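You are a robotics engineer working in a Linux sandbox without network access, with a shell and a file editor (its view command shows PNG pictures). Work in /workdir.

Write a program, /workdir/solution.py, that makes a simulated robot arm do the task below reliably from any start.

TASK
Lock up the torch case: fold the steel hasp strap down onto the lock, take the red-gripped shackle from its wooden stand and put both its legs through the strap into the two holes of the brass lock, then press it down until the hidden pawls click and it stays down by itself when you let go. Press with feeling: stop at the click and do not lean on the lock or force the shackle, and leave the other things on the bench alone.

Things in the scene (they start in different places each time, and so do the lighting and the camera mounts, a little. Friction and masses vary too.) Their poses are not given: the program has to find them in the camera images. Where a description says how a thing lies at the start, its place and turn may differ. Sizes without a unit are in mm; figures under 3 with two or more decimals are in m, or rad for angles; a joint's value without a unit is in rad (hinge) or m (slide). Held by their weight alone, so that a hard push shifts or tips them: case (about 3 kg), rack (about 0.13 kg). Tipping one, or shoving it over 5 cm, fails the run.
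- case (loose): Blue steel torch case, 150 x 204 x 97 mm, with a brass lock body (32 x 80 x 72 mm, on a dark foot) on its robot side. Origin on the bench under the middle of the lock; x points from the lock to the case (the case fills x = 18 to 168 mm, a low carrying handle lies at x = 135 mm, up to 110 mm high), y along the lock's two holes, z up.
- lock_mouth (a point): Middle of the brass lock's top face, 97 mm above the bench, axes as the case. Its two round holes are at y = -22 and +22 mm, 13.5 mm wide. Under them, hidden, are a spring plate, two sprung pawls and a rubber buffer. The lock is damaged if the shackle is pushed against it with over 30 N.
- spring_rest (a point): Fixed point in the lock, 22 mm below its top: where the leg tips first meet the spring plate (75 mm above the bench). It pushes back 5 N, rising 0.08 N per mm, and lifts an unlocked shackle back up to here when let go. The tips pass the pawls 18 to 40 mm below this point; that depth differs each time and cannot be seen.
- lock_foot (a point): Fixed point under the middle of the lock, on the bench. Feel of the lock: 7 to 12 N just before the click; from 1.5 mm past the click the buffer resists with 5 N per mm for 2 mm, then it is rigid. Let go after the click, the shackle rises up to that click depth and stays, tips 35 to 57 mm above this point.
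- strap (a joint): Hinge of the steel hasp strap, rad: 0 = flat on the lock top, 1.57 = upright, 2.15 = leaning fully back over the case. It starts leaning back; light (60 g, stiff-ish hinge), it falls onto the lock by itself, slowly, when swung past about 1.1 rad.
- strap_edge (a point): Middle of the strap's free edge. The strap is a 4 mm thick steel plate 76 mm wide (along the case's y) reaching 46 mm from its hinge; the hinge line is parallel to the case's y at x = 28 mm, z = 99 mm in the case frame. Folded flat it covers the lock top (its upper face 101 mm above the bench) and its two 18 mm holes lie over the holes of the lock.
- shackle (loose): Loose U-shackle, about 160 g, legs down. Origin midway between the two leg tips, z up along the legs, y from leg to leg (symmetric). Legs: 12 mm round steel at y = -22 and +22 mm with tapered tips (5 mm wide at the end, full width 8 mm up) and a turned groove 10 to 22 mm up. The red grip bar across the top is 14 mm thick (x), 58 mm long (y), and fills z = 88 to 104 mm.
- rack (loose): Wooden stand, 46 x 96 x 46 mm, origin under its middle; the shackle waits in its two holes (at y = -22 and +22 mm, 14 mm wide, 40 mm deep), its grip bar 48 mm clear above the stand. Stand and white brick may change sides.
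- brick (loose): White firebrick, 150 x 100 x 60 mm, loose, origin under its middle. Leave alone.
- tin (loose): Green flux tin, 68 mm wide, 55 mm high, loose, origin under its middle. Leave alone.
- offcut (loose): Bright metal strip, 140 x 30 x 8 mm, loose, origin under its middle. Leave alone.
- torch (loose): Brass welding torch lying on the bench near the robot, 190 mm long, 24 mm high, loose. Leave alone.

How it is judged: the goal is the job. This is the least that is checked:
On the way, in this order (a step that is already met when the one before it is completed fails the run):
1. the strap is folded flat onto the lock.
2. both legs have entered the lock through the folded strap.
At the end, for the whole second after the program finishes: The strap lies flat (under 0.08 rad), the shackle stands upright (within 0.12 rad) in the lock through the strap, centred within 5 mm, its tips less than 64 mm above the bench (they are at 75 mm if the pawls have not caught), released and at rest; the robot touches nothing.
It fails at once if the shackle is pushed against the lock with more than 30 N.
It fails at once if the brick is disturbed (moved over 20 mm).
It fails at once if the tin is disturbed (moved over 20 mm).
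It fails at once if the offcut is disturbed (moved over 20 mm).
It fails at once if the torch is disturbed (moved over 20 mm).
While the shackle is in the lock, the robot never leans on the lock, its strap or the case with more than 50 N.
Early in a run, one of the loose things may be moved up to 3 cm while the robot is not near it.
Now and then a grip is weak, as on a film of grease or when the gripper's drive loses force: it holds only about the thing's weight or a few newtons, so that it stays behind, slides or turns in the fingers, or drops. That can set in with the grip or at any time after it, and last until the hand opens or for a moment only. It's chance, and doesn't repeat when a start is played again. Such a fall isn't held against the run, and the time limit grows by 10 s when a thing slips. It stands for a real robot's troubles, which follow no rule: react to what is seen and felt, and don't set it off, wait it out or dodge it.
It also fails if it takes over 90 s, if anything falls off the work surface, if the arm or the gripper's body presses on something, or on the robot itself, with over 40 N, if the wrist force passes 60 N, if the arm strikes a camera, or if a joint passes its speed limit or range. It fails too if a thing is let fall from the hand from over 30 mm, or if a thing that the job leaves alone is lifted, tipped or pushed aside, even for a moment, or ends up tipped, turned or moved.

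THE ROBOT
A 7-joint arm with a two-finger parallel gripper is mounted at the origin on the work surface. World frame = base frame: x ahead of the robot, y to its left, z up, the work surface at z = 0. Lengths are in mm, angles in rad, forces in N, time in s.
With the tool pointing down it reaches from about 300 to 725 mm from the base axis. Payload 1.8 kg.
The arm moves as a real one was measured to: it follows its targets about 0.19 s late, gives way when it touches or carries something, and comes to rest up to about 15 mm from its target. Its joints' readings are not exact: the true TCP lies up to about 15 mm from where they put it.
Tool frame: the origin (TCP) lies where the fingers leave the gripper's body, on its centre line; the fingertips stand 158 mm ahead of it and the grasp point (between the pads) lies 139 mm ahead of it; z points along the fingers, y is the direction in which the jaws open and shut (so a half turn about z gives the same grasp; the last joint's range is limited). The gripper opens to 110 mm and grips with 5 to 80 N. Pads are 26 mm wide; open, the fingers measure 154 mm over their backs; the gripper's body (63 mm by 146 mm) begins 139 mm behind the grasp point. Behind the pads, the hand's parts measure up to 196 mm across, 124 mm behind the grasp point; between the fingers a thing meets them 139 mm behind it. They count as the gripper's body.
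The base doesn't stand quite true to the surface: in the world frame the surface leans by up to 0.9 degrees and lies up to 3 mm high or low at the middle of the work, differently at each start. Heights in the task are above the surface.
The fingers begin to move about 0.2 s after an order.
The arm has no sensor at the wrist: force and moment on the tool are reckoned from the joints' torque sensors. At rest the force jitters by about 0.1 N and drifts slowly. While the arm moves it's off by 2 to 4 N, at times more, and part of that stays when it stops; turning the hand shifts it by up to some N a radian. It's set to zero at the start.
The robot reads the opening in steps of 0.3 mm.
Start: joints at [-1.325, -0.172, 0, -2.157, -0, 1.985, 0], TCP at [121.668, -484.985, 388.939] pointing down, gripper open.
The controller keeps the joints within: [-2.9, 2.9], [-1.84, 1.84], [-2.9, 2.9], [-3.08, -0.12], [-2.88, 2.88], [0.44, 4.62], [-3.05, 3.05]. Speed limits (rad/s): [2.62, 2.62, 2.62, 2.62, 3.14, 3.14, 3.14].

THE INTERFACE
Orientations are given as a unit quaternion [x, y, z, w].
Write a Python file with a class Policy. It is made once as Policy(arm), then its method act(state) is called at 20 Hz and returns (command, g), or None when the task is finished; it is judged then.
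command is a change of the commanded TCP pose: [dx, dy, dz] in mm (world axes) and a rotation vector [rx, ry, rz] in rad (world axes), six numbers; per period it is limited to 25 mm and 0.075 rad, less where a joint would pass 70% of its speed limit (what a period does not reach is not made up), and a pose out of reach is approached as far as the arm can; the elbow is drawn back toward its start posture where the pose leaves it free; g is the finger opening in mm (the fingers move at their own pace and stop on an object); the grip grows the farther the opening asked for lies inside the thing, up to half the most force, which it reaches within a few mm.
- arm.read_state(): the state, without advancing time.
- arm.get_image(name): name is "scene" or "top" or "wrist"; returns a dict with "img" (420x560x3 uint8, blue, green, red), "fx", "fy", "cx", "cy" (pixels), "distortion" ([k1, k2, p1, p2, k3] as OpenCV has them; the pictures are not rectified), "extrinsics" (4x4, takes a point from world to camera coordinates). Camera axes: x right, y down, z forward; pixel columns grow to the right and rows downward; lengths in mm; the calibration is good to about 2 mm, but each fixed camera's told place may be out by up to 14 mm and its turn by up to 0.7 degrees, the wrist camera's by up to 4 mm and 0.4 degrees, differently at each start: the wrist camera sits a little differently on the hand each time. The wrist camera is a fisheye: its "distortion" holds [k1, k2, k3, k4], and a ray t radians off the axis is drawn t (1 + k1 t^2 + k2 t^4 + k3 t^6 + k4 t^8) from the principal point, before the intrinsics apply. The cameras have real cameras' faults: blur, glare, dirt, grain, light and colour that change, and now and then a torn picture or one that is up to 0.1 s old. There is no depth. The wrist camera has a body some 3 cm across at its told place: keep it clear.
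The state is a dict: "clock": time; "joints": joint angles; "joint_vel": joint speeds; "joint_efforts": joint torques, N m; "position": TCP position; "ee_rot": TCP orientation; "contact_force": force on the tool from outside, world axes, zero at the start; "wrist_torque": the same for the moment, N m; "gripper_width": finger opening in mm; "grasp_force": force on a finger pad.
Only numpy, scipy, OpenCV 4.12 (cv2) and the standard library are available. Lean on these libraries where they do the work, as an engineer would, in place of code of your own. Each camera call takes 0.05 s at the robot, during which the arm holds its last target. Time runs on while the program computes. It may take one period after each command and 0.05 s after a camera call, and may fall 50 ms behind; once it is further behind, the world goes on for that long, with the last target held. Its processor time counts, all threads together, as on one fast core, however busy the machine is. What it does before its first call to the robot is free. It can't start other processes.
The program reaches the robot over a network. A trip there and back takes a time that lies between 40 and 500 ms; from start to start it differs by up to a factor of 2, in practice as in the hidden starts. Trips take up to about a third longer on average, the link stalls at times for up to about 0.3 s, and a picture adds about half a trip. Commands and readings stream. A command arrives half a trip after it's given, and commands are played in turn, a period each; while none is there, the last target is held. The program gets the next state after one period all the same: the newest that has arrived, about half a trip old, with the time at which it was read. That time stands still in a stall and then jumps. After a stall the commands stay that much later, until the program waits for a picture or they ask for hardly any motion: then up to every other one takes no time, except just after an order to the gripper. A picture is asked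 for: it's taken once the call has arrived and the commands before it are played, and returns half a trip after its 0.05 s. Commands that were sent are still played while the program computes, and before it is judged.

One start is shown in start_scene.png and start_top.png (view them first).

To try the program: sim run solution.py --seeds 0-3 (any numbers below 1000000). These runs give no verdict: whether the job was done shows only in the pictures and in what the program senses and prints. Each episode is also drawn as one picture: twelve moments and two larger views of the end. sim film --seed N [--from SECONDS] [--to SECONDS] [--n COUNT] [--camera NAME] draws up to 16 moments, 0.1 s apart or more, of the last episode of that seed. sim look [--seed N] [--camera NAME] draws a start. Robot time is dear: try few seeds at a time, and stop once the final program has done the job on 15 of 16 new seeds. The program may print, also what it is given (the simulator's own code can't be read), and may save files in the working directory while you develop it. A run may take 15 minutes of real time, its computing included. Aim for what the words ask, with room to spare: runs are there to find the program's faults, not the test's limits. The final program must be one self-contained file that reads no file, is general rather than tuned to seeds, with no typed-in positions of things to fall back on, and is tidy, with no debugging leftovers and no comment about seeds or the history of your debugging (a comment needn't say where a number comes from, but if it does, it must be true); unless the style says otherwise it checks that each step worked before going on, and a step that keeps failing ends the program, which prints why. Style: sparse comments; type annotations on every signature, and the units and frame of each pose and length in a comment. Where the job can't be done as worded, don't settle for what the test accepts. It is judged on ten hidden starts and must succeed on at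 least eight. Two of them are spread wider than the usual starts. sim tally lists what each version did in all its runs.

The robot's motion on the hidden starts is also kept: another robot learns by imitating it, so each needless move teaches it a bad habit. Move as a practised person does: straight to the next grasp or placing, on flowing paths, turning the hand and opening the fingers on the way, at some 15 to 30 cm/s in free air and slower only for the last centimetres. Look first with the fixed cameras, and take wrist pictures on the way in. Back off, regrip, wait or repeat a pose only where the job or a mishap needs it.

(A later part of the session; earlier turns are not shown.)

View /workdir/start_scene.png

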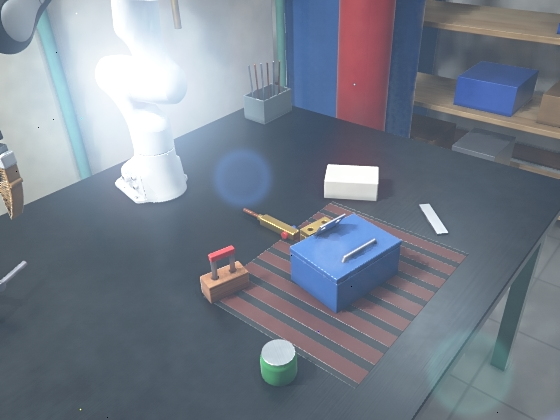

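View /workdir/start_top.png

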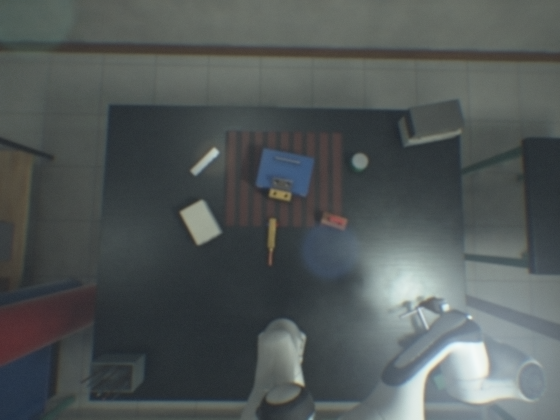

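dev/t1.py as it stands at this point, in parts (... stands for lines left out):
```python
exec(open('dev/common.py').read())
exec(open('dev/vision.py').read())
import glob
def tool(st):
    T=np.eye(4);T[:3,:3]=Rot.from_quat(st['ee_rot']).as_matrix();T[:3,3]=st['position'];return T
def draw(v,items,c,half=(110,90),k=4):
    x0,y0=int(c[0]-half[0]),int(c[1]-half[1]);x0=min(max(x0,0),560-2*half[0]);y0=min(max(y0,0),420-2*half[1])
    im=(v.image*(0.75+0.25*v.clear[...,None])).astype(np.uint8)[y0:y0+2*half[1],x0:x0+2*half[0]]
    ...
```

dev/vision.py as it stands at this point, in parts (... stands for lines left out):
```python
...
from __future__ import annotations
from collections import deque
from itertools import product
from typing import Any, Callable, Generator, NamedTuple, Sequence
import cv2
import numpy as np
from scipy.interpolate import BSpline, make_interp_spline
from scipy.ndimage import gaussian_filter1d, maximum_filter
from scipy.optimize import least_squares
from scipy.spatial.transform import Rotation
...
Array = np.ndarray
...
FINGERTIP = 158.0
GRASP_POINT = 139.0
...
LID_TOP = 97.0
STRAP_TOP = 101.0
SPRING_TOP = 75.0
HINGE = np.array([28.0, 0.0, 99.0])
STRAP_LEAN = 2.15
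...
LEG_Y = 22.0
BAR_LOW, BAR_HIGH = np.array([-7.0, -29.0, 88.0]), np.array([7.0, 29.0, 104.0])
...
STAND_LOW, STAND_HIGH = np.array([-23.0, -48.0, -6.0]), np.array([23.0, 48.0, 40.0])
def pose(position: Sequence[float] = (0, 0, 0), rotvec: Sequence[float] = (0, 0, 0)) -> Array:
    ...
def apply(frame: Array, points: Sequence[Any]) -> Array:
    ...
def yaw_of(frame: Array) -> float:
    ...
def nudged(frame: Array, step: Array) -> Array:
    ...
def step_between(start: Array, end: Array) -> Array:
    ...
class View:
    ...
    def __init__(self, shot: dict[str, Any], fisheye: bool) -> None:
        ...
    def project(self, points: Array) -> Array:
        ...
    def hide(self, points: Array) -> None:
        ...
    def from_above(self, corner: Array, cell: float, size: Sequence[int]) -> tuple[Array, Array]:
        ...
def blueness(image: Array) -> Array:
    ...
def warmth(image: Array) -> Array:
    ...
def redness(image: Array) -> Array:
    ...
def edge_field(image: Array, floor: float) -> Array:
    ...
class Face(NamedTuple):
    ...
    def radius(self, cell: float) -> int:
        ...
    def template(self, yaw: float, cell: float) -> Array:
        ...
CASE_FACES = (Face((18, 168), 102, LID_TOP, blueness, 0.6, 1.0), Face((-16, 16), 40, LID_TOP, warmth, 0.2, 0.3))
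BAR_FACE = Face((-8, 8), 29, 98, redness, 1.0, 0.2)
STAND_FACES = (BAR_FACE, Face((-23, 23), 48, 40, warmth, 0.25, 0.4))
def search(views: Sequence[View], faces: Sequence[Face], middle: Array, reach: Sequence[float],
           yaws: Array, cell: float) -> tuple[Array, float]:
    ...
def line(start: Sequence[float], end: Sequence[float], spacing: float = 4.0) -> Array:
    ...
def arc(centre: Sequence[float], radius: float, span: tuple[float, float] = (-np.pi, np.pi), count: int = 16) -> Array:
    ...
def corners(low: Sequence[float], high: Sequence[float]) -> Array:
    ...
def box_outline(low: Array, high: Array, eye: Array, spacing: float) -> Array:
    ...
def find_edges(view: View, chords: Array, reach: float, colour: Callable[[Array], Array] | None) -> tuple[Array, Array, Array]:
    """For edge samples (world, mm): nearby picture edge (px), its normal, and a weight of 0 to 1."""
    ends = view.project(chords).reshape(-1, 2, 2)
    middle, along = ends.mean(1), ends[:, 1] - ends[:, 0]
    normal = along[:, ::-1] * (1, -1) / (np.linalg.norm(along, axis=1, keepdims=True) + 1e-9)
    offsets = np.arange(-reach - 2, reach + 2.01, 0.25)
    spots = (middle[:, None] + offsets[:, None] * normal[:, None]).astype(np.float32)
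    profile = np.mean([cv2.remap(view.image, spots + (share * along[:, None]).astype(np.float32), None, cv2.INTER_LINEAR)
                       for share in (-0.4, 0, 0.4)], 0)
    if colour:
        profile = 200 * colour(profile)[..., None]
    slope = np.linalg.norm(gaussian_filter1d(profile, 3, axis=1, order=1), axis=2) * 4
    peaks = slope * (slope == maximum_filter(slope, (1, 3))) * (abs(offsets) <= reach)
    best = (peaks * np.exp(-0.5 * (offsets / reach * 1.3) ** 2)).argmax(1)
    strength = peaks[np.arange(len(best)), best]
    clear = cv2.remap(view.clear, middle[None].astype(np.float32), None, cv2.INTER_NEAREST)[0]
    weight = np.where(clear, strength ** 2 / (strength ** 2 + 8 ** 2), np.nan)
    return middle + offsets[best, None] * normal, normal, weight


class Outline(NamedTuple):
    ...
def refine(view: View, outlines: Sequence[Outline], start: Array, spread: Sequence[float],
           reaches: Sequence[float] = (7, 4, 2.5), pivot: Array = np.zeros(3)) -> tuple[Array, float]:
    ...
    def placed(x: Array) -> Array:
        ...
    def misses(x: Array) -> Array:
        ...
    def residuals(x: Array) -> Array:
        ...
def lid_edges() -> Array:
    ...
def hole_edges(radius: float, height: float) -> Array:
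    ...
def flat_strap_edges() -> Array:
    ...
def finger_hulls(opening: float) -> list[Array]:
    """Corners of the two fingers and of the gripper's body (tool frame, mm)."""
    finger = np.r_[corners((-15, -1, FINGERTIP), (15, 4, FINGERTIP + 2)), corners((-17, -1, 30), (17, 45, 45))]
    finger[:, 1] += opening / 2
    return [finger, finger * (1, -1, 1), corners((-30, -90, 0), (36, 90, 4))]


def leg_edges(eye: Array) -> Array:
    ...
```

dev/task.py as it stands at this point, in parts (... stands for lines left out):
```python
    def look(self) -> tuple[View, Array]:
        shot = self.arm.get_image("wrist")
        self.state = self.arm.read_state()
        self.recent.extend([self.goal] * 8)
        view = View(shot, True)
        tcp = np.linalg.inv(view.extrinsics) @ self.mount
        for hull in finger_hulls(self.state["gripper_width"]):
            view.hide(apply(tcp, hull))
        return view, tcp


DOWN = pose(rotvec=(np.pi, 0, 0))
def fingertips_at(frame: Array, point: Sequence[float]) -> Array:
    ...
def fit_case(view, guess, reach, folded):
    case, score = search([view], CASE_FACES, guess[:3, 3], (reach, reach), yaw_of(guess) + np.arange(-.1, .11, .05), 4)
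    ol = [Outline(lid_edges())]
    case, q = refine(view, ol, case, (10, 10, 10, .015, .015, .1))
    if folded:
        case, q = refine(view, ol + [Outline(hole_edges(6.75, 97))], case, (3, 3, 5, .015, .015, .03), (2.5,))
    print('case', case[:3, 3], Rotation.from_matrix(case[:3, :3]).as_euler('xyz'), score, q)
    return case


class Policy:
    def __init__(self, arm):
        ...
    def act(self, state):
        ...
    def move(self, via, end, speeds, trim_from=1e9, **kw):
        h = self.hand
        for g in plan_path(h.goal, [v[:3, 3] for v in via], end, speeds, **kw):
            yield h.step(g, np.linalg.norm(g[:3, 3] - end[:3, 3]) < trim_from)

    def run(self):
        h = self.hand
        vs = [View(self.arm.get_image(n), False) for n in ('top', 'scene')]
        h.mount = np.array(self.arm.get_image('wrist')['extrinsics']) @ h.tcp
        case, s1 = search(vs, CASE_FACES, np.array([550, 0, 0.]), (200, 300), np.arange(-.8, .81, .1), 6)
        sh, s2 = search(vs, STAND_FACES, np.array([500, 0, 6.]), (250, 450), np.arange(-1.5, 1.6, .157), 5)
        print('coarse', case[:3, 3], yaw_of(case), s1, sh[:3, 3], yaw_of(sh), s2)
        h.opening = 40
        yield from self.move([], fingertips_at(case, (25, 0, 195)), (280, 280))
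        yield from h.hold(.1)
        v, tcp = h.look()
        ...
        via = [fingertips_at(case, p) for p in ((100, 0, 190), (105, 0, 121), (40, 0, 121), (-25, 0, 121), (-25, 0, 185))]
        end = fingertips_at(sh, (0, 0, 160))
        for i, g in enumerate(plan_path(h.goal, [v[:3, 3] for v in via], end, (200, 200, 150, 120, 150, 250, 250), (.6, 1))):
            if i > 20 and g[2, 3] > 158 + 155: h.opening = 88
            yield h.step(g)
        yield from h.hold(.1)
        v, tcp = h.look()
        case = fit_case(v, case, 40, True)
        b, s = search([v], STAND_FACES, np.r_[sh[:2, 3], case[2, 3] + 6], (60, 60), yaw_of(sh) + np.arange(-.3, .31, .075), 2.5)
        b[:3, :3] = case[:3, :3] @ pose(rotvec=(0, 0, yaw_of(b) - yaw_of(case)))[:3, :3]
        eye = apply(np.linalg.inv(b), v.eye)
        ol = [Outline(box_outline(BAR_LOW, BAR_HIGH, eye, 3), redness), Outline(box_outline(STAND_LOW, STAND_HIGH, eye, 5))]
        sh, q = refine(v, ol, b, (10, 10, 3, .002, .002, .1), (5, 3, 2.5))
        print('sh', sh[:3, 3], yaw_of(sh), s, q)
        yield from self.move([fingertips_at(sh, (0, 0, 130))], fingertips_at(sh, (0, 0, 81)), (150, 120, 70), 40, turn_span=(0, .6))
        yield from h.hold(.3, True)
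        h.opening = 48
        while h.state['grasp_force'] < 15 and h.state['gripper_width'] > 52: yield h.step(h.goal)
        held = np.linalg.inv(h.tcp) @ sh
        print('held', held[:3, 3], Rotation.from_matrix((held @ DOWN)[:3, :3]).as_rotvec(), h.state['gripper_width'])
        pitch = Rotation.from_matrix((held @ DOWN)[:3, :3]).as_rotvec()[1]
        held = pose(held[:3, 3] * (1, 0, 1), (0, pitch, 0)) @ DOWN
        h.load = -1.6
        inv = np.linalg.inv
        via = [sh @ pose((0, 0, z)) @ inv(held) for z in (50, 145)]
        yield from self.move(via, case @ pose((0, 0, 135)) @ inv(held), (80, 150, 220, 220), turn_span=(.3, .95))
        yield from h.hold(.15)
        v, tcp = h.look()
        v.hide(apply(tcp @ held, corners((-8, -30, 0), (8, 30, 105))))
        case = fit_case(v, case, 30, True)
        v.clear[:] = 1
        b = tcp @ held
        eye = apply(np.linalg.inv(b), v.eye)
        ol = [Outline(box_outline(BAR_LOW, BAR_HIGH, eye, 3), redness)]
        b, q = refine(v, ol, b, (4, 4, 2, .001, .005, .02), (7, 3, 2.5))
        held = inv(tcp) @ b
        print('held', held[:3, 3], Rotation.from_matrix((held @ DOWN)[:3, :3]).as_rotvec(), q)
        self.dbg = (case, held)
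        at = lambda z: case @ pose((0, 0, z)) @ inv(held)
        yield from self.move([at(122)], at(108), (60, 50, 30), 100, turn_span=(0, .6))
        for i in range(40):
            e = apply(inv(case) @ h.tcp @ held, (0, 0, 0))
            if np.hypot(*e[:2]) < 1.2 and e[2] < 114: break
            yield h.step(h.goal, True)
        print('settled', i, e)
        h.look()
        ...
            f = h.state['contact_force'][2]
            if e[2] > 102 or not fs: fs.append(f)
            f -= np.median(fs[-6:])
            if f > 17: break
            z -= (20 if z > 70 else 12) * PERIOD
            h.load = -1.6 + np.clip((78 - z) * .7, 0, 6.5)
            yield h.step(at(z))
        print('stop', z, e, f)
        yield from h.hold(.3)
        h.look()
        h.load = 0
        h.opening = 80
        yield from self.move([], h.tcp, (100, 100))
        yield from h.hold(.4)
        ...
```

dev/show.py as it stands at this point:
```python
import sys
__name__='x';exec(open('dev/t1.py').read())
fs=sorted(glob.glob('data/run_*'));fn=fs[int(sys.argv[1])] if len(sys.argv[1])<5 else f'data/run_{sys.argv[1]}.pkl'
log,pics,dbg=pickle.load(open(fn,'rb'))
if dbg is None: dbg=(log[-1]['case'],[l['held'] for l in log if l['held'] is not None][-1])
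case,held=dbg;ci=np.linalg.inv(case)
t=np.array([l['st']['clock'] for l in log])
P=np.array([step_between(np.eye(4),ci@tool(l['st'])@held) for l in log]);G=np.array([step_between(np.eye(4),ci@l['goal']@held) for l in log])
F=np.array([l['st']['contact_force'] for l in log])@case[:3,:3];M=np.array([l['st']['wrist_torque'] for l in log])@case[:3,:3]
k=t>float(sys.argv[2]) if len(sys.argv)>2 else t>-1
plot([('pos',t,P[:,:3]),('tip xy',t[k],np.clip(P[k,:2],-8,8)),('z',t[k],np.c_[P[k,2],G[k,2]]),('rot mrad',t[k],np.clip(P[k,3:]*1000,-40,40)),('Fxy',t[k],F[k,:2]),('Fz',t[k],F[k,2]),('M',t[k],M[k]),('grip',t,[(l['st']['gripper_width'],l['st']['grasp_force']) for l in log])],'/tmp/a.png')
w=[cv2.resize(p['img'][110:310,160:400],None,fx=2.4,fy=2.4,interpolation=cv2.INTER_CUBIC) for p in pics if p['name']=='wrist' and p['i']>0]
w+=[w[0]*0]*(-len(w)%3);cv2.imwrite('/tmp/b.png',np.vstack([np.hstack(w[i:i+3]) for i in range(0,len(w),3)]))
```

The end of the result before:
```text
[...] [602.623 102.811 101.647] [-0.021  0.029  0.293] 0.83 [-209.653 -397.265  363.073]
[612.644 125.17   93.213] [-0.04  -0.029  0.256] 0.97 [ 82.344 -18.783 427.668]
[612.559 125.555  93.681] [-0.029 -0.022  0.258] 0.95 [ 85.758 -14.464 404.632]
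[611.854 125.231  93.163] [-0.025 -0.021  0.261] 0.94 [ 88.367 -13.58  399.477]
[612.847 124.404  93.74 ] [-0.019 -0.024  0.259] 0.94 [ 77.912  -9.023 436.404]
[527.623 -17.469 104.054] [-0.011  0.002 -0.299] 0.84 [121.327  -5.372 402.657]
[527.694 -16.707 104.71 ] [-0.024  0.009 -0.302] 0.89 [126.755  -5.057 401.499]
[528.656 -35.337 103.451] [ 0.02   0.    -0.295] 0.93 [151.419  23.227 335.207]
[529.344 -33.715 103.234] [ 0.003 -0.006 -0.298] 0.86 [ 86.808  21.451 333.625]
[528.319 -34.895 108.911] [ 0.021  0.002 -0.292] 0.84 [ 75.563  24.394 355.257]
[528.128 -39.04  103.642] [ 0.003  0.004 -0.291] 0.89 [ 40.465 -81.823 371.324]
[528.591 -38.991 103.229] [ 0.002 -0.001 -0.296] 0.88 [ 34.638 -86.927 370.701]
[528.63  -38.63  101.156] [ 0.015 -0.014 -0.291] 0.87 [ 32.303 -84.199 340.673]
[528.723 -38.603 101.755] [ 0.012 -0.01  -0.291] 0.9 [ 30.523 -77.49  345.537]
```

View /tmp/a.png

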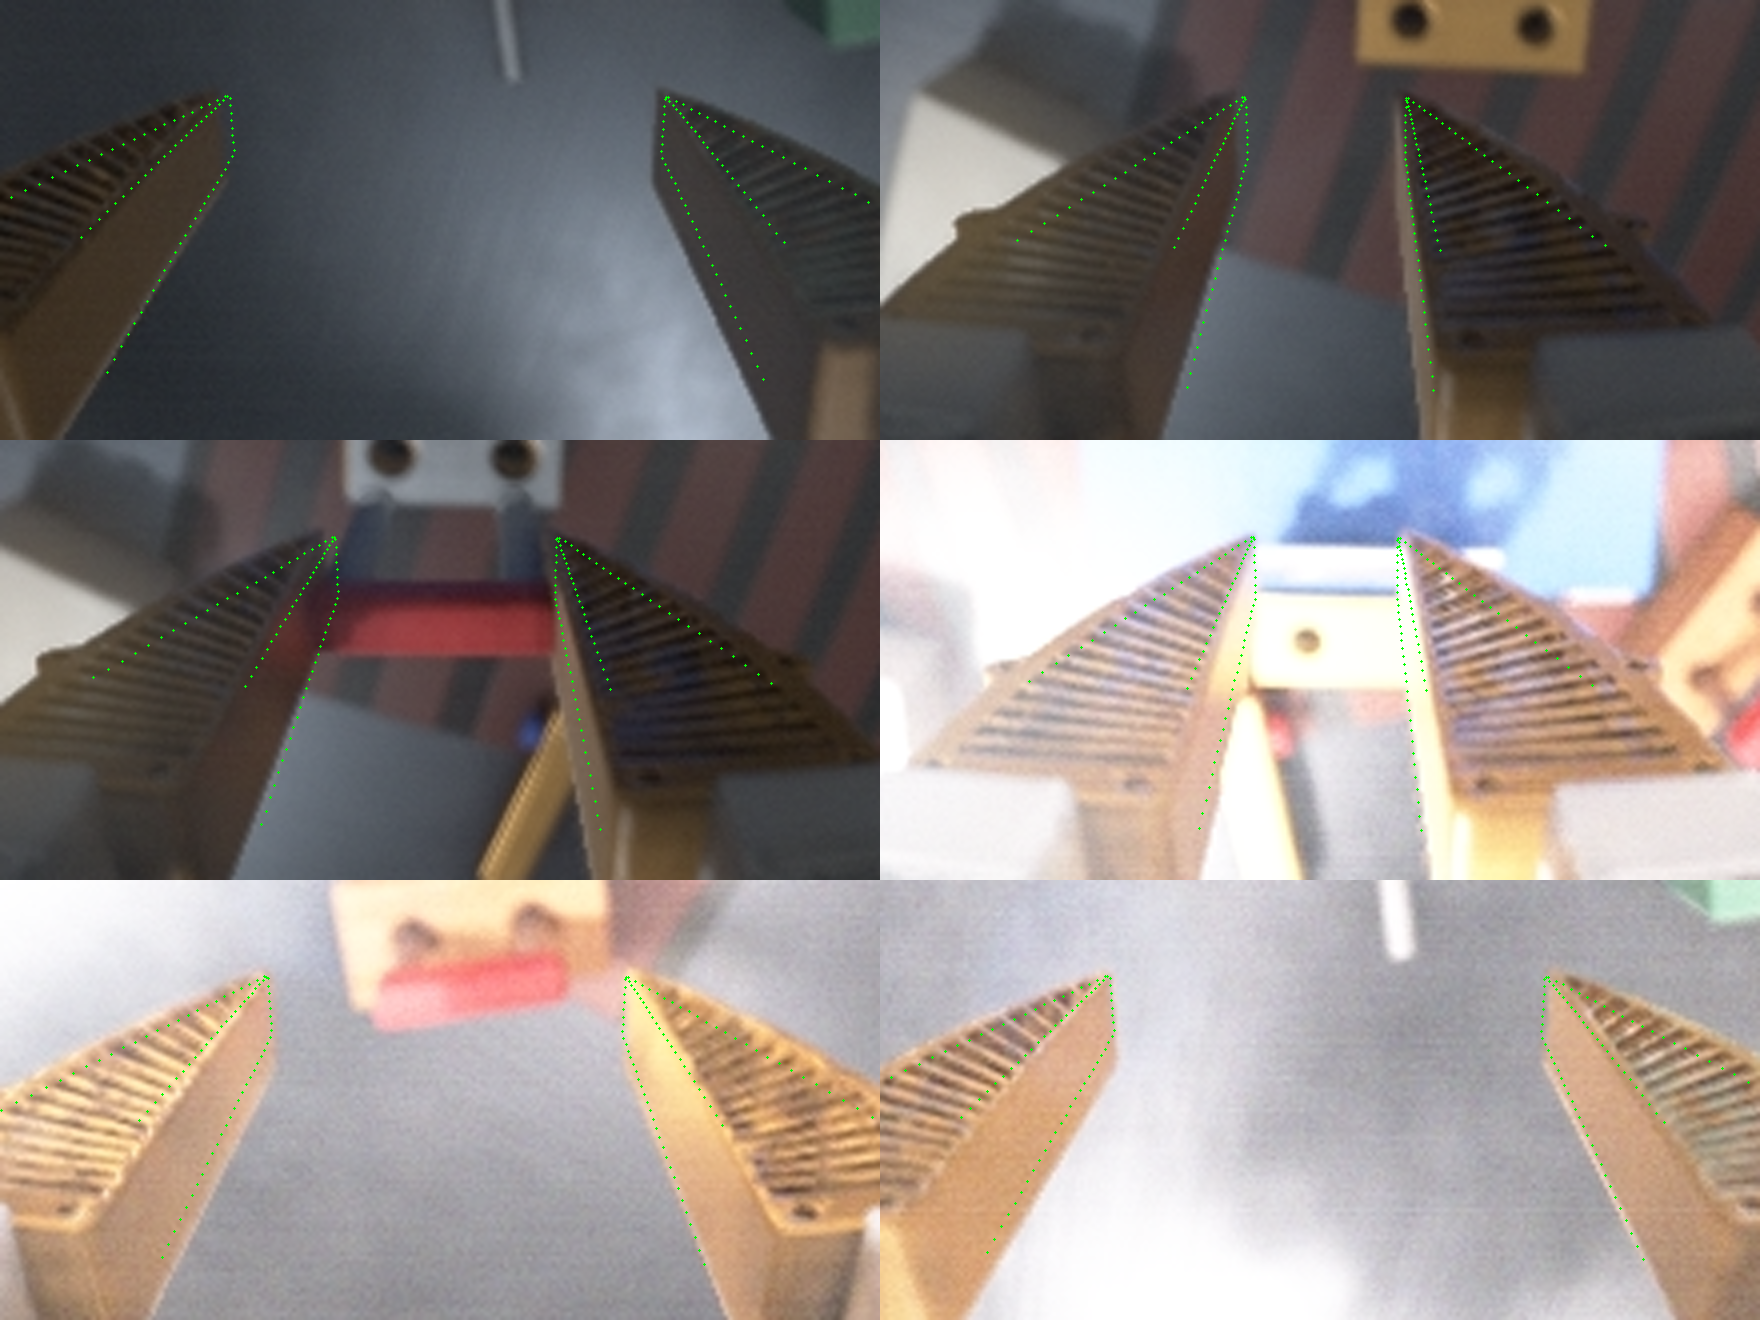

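```bash
cd /workdir; python3 - <<'E'
s=open('dev/vision.py').read()
s=s.replace("""    if colour:
        profile = 200 * colour(profile)[..., None]
""","""    # The lens blurs light, not grey values: a bright side would seem to grow.
    level = profile.mean((1, 2), keepdims=True) + 1
    profile = 200 * colour(profile)[..., None] if colour else (profile / level) ** 2 * level / 2
""")
s=s.replace("""corners((-15, -1, FINGERTIP), (15, 4, FINGERTIP + 2)), corners((-17, -1, 30), (17, 45, 45))]""","""corners((-15, -1, FINGERTIP), (13, 7, FINGERTIP + 2)), corners((-17, -1, 30), (17, 50, 60))]""")
s+='''

def finger_edges(opening: float) -> Array:
    """Edge samples on the inner outline of the open fingers (tool frame, mm)."""
    edges = np.r_[line((7, opening / 2, FINGERTIP), (-11, opening / 2, FINGERTIP), 2),
                  line((-13, opening / 2, FINGERTIP - 4), (-13, opening / 2, 80))]
    return np.r_[edges, edges * (1, -1, 1)]
'''
open('dev/vision.py','w').write(s)
s=open('dev/task.py').read()
s=s.replace("""        tcp = np.linalg.inv(view.extrinsics) @ self.mount
""","""        tcp = np.linalg.inv(view.extrinsics) @ self.mount
        view = View(dict(shot, extrinsics=self.mount @ self.shift @ np.linalg.inv(tcp)), True)
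""")
s=s.replace("""        h.mount = np.array(self.arm.get_image('wrist')['extrinsics']) @ h.tcp
""","""        v = View(self.arm.get_image('wrist'), True)
        h.mount = v.extrinsics @ h.tcp
        f, q = refine(v, [Outline(finger_edges(h.state['gripper_width']))], h.tcp, (4, 4, 3, .002, .002, .002), pivot=np.array([0, 0, 139.]))
        d = apply(np.linalg.inv(h.tcp) @ f, (0, 0, 139)) - (0, 0, 139); print('fingers', d, q)
        h.shift = pose((0, d[1], 0))
""")
s=s.replace("""    ol = [Outline(lid_edges())]
    case, q = refine(view, ol, case, (10, 10, 10, .015, .015, .1))
    if folded:
        case, q = refine(view, ol + [Outline(hole_edges(6.75, 97))], case, (3, 3, 5, .015, .015, .03), (2.5,))
""","""    case[:3, :3] = guess[:3, :3] @ pose(rotvec=(0, 0, yaw_of(case) - yaw_of(guess)))[:3, :3]
    ol = [Outline(lid_edges())] + ([Outline(hole_edges(8.5, 101))] if folded else [])
    case, q = refine(view, ol, case, (10, 10, 10, .008, .01, .1), pivot=np.array([60, 0, 97.]))
""")
s=s.replace("        case = fit_case(v, case, 40, True)\n","")
s=s.replace("(10, 10, 3, .002, .002, .1), (5, 3, 2.5))","(10, 10, 4, .002, .002, .1), (5, 3, 2.5), np.array([0, 0, 96.]))")
s=s.replace("(0, 0, 81)","(0, 0, 82)")
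s=s.replace("yield from self.move(via, case @ pose((0, 0, 135)) @ inv(held)","side = np.sign(apply(inv(case), sh[:3, 3])[1])\n        yield from self.move(via, case @ pose((20, side * 25, 142)) @ inv(held)")
s=s.replace("""ol = [Outline(box_outline(BAR_LOW, BAR_HIGH, eye, 3), redness)]
        b, q = refine(v, ol, b, (4, 4, 2, .001, .005, .02), (7, 3, 2.5))""","""bar = box_outline(BAR_LOW, BAR_HIGH, eye, 3)
        ol = [Outline(bar[abs(bar[:, :, 1]).max(1) < 24], redness), Outline(leg_edges(eye))]
        b, q = refine(v, ol, b, (2, .7, 3, .002, .012, .01), (6, 3, 2), np.array([0, 0, 96.]))""")
a=s.index("        yield from self.move([at(122)]");b=s.index("        print('stop'")
s=s[:a]+"""        yield from self.move([at(130)], at(116), (90, 60, 22), 100, turn_span=(0, .7), end_speed=22)
        z = 116; fs = []
        while z > 15:
            e = apply(inv(case) @ h.tcp @ held, (0, 0, 0))
            f = h.state['contact_force'][2]
            if e[2] > 106 or not fs: fs.append(f)
            f -= np.median(fs[-6:])
            if f > 15: break
            if f > 7 and e[2] > 88:
                print('MISS', e); h.look(); yield from self.move([], at(130), (60, 60)); return
            z -= (22 if z > 70 else 14) * PERIOD
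            h.load = -1.6 + np.clip((76 - z) * .7, 0, 6.5)
            yield h.step(at(z), e[2] > 104)
"""+s[b:]
open('dev/task.py','w').write(s)
E
cat dev/vision.py dev/motion.py dev/task.py dev/logger.py > dev/run.py; sim run dev/run.py --seeds 1-2; python3 dev/show.py -2 15;cp /tmp/a.png /tmp/a1.png; cp /tmp/b.png /tmp/b1.png;  python3 dev/show.py -1 13
```

View /tmp/a1.png

View /tmp/a.png

View /tmp/b.png

```text
seed 1: ran (26.92 s, 0.23 s of it while the program computed)
  peaks (forces smoothed over 0.04 s; joint_speed as a share of its limit): {'wrist_N': 16.27, 'joint_speed': 0.35}
  printed:
    fingers [-2.664 -2.269 -0.133] 0.9629629629629629
    coarse [568. 156.   0.] 0.29999999999999966 1.4580905437469482 [ 455. -290.    6.] -0.40099999999999975 0.8493918180465698
    case [614.413 121.645  -2.426] [-0.002 -0.002  0.263] 1.5886491537094116 0.9326923076923077
    sh [ 462.815 -315.646    1.544] -0.4313490025474492 1.0424431562423706 0.7348484848484849
    held [ -3.587   1.1   235.062] [-0.001 -0.001  0.003] 55.216
    case [614.018 120.798  -4.62 ] [-0.005 -0.004  0.261] 1.123499870300293 0.9117647058823529
    held [ -2.58   -0.565 232.81 ] [0.    0.013 0.003] 0.5930232558139535
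    stop 20.800000000000097 [-1.715  2.572 42.419] 15.341620726482132
    log 1799217642179636206
seed 2: ran (23.85 s, 0.23 s of it while the program computed)
  peaks (forces smoothed over 0.04 s; joint_speed as a share of its limit): {'wrist_N': 16.71, 'joint_speed': 0.37}
  printed:
    fingers [-3.381  0.582 -0.353] 1.0
    coarse [634. -36.   0.] -0.30000000000000016 1.2252528667449951 [ 430. -260.    6.] -0.24399999999999977 1.0559428930282593
    case [638.379 -38.267  -1.439] [ 0.001 -0.004 -0.255] 1.3992637395858765 0.9615384615384616
    sh [ 415.954 -273.306    0.453] -0.2745508336233511 1.186221718788147 0.5923076923076923
    held [ -1.785   0.098 237.717] [ 0.    -0.001  0.001] 55.216
    case [638.49  -39.228  -1.562] [ 0.001 -0.007 -0.257] 1.03424870967865 0.9230769230769231
    held [ -2.286  -0.201 239.485] [ 0.    -0.018 -0.002] 0.5465116279069767
    stop 24.300000000000093 [-0.629  2.003 46.575] 15.249638707732387
    log 1799217641945965890
seed 1 drawn, picture: /workdir/pics/film_6_1.png
seed 2 drawn, picture: /workdir/pics/film_6_2.png
2 run
```

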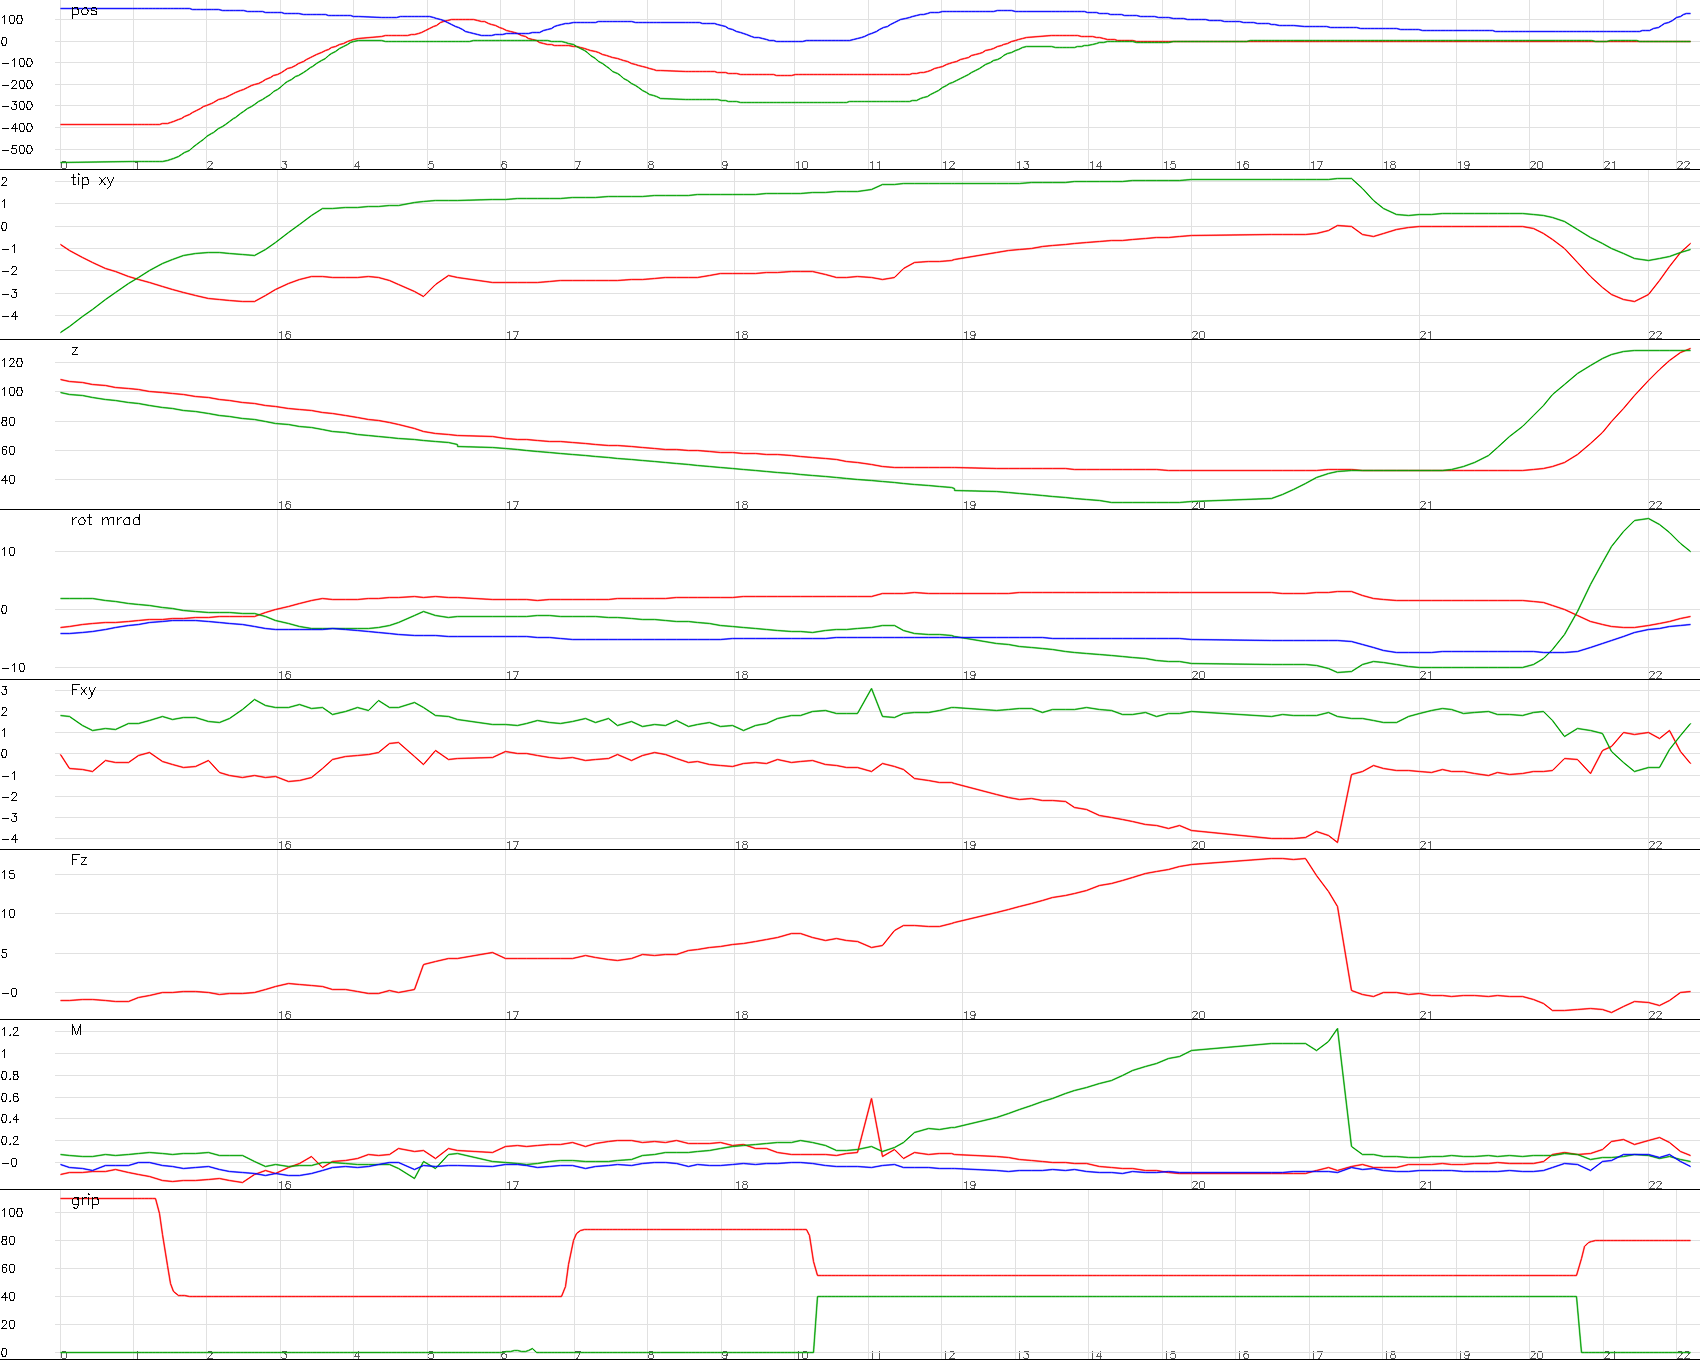

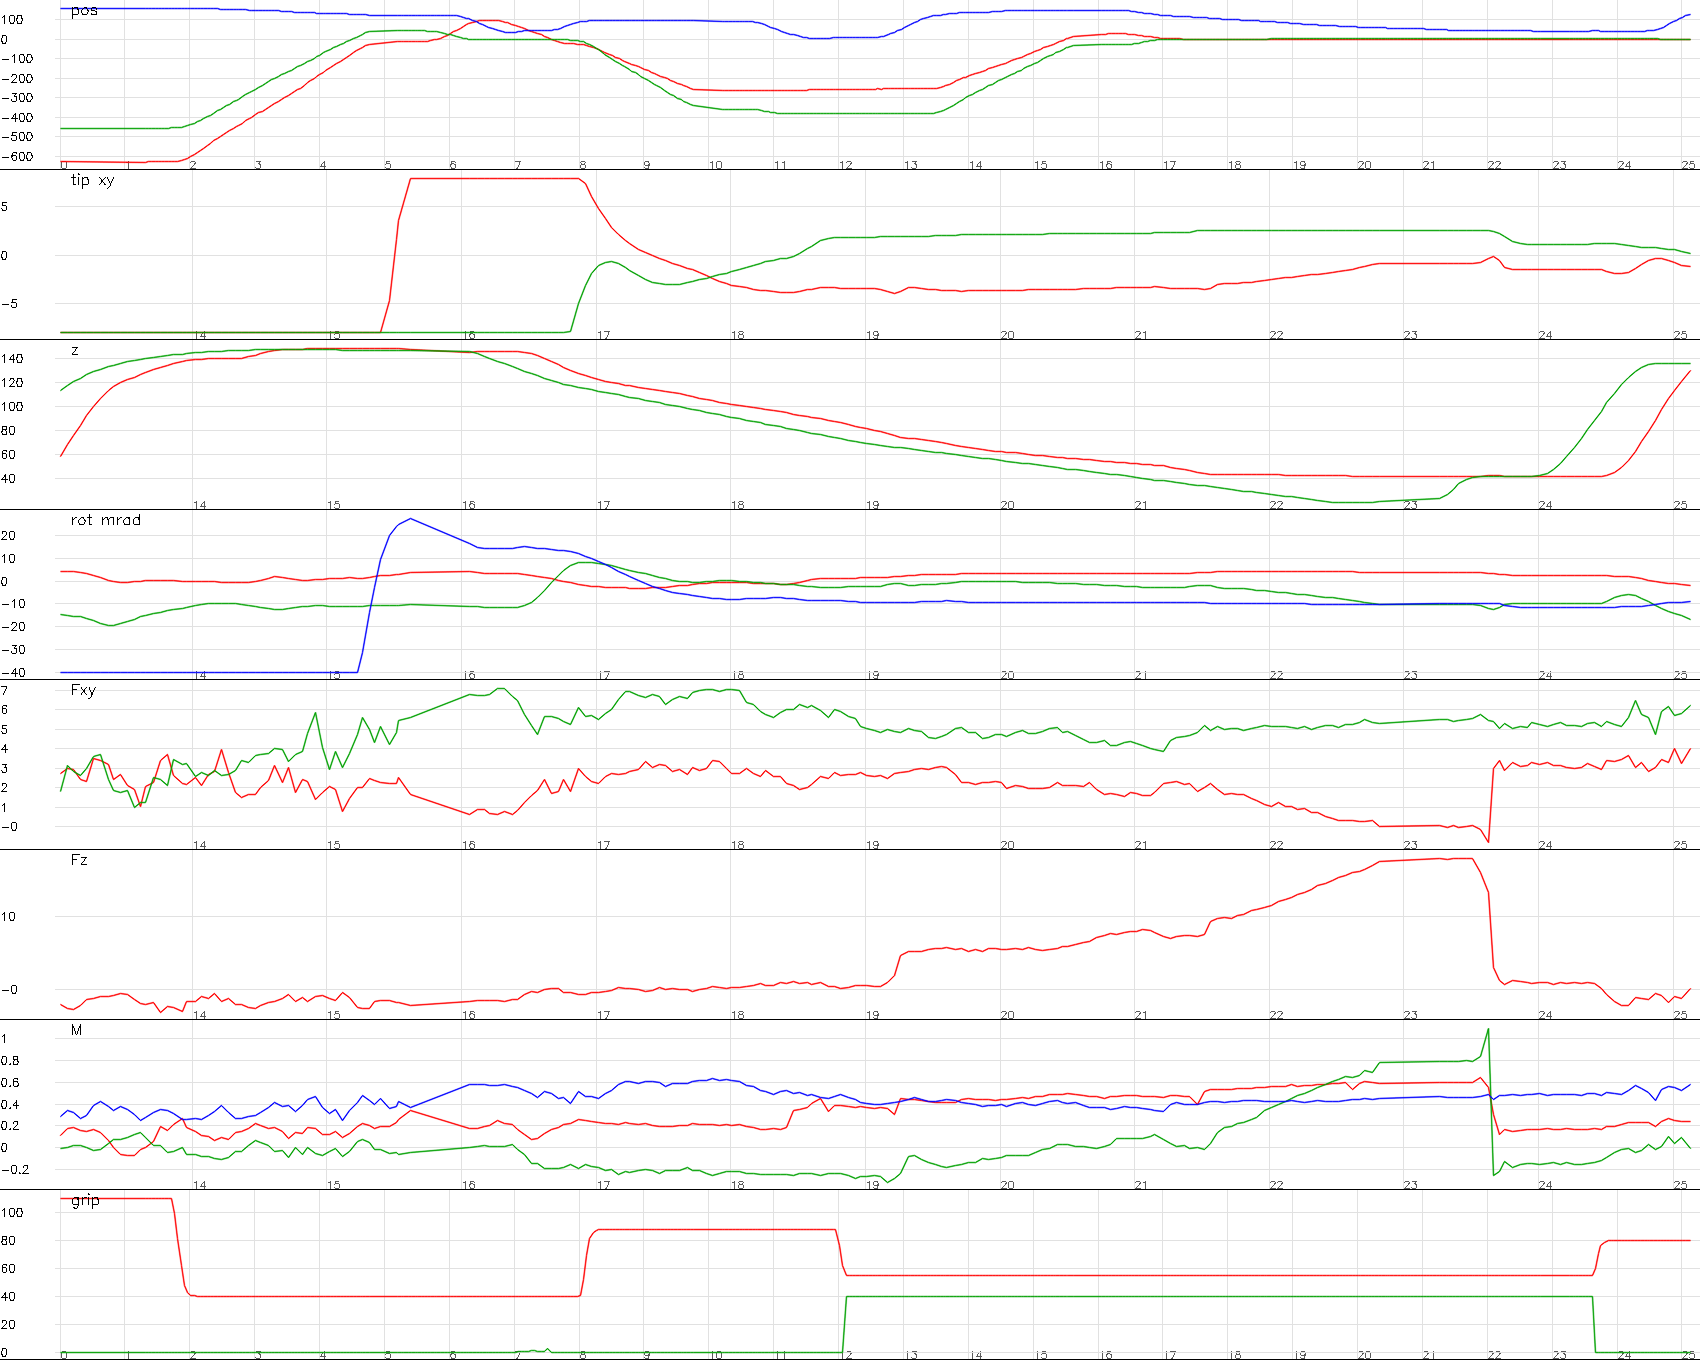

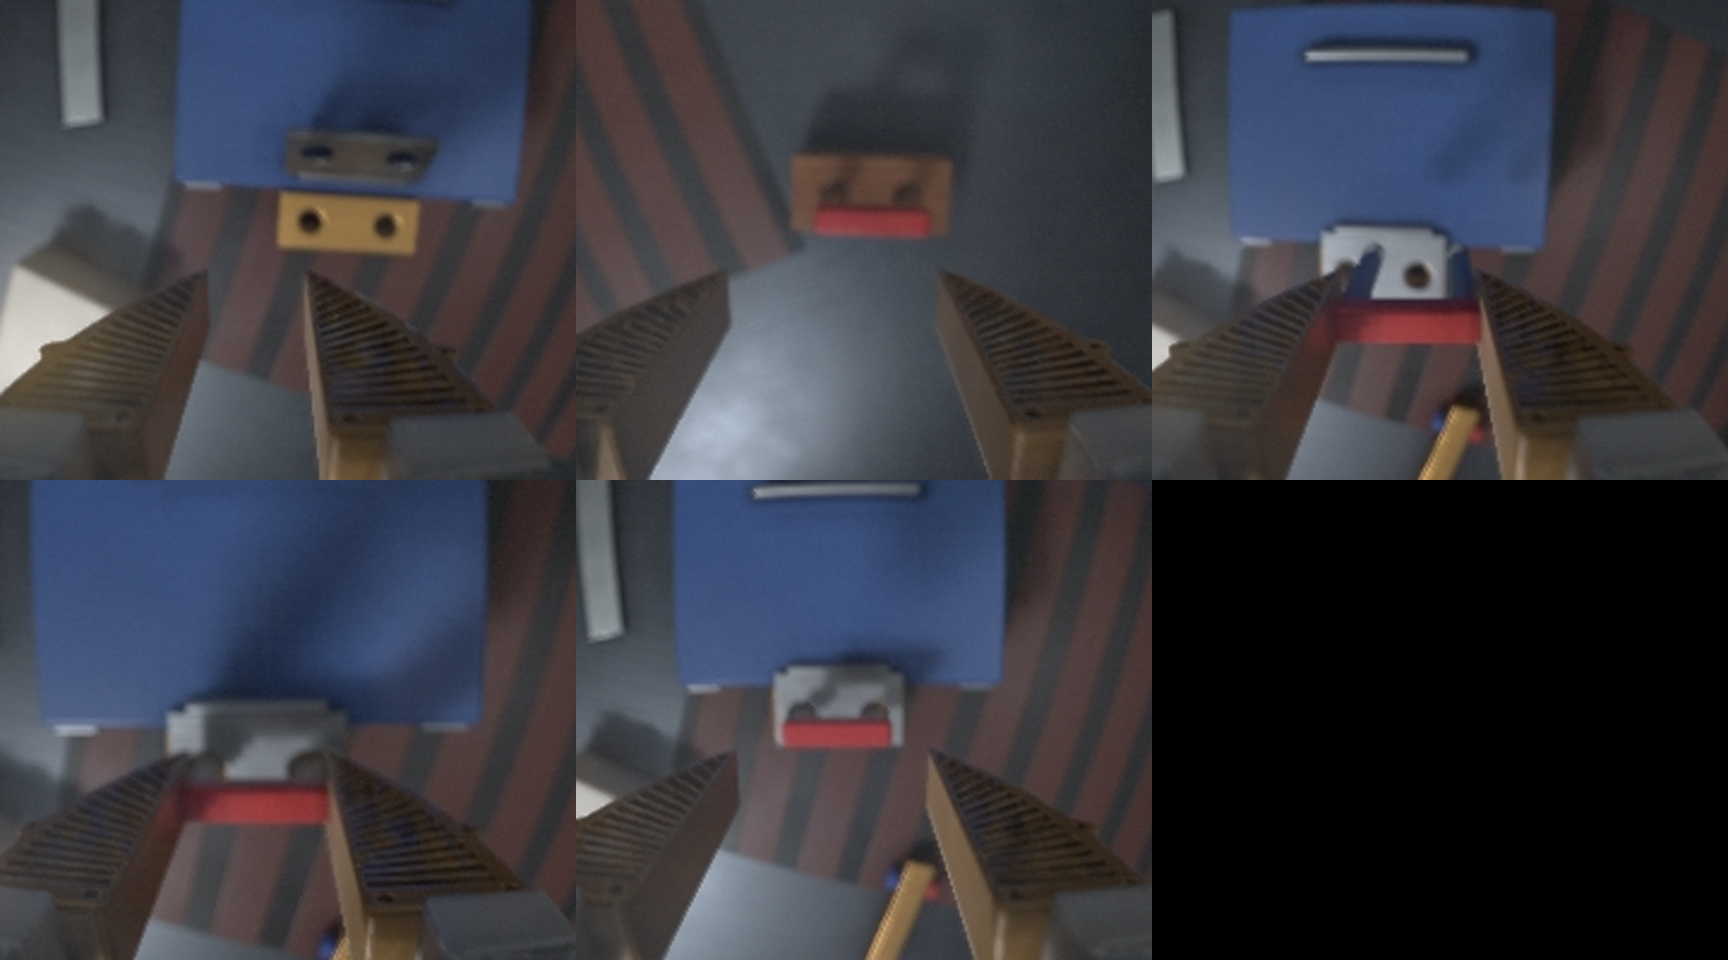

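```bash
cd /workdir; cat > dev/t5.py <<'E'
import sys
__name__='x';exec(open('dev/t1.py').read())
inv=np.linalg.inv
out=[]
for fn in sorted(glob.glob('data/run_*'))[-2:]:
  log,pics,(case,held)=pickle.load(open(fn,'rb'))
  v=View(pics[2],True);T0=tool(log[0]['st']);M=v.extrinsics@T0
  f,q=refine(v,[Outline(finger_edges(110.4))],T0,(4,4,3,.002,.002,.002),pivot=np.array([0,0,139.]));S=pose((0,apply(inv(T0)@f,(0,0,139))[1],0))
  for k,p in enumerate(pics[3:]):
    if k==1: continue
    tcp=inv(p['extrinsics'])@M;v=View(dict(p,extrinsics=M@S@inv(tcp)),True)
    for h in finger_hulls(p['st']['gripper_width']): v.hide(apply(tcp,h))
    c,q=refine(v,[Outline(lid_edges())],case,(10,10,10,.008,.008,.1),pivot=np.array([60,0,97.]));print(k,apply(inv(case)@c,(0,0,97)),q,'moved after pic',apply(inv(case),tool(log[min(p['i']+2,len(log)-1)]['st'])[:3,3])-apply(inv(case),tcp[:3,3]))
    b=tcp@held;eye=apply(inv(b),v.eye)
    if k in(2,3): out.append(draw(v,[(b,np.r_[box_outline(BAR_LOW,BAR_HIGH,eye,3),leg_edges(eye)],(0,255,0)),(c,np.r_[lid_edges(),hole_edges(9,101),flat_strap_edges()],(0,255,255))],(270,220),(55,45),8))
cv2.imwrite('/tmp/a.png',cv2.convertScaleAbs(np.vstack([np.hstack(out[:2]),np.hstack(out[2:])]),alpha=1.3))
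E
python3 dev/t5.py
```

View /tmp/a.png

```text
0 [-0.174  0.906 96.676] 0.9615384615384616 moved after pic [ 3.794 -4.046  0.202]
2 [ 0.048  0.092 96.663] 0.9134615384615384 moved after pic [ 2.383 -4.611  1.002]
3 [-1.015  2.068 97.023] 0.9519230769230769 moved after pic [-0.004  0.011 -0.005]
4 [ 0.353  0.722 97.512] 0.9711538461538461 moved after pic [ 0.038 -0.172 -3.192]
0 [ 0.7    0.663 98.798] 0.9326923076923077 moved after pic [ 2.607 -5.364  0.393]
2 [ 0.005  0.124 96.879] 0.9134615384615384 moved after pic [ 0.888 -6.626  0.699]
3 [-0.794  1.818 98.911] 0.9519230769230769 moved after pic [ 0.002  0.    -0.001]
4 [ 0.177  0.49  98.072] 0.9519230769230769 moved after pic [  1.169   0.105 -10.058]
```

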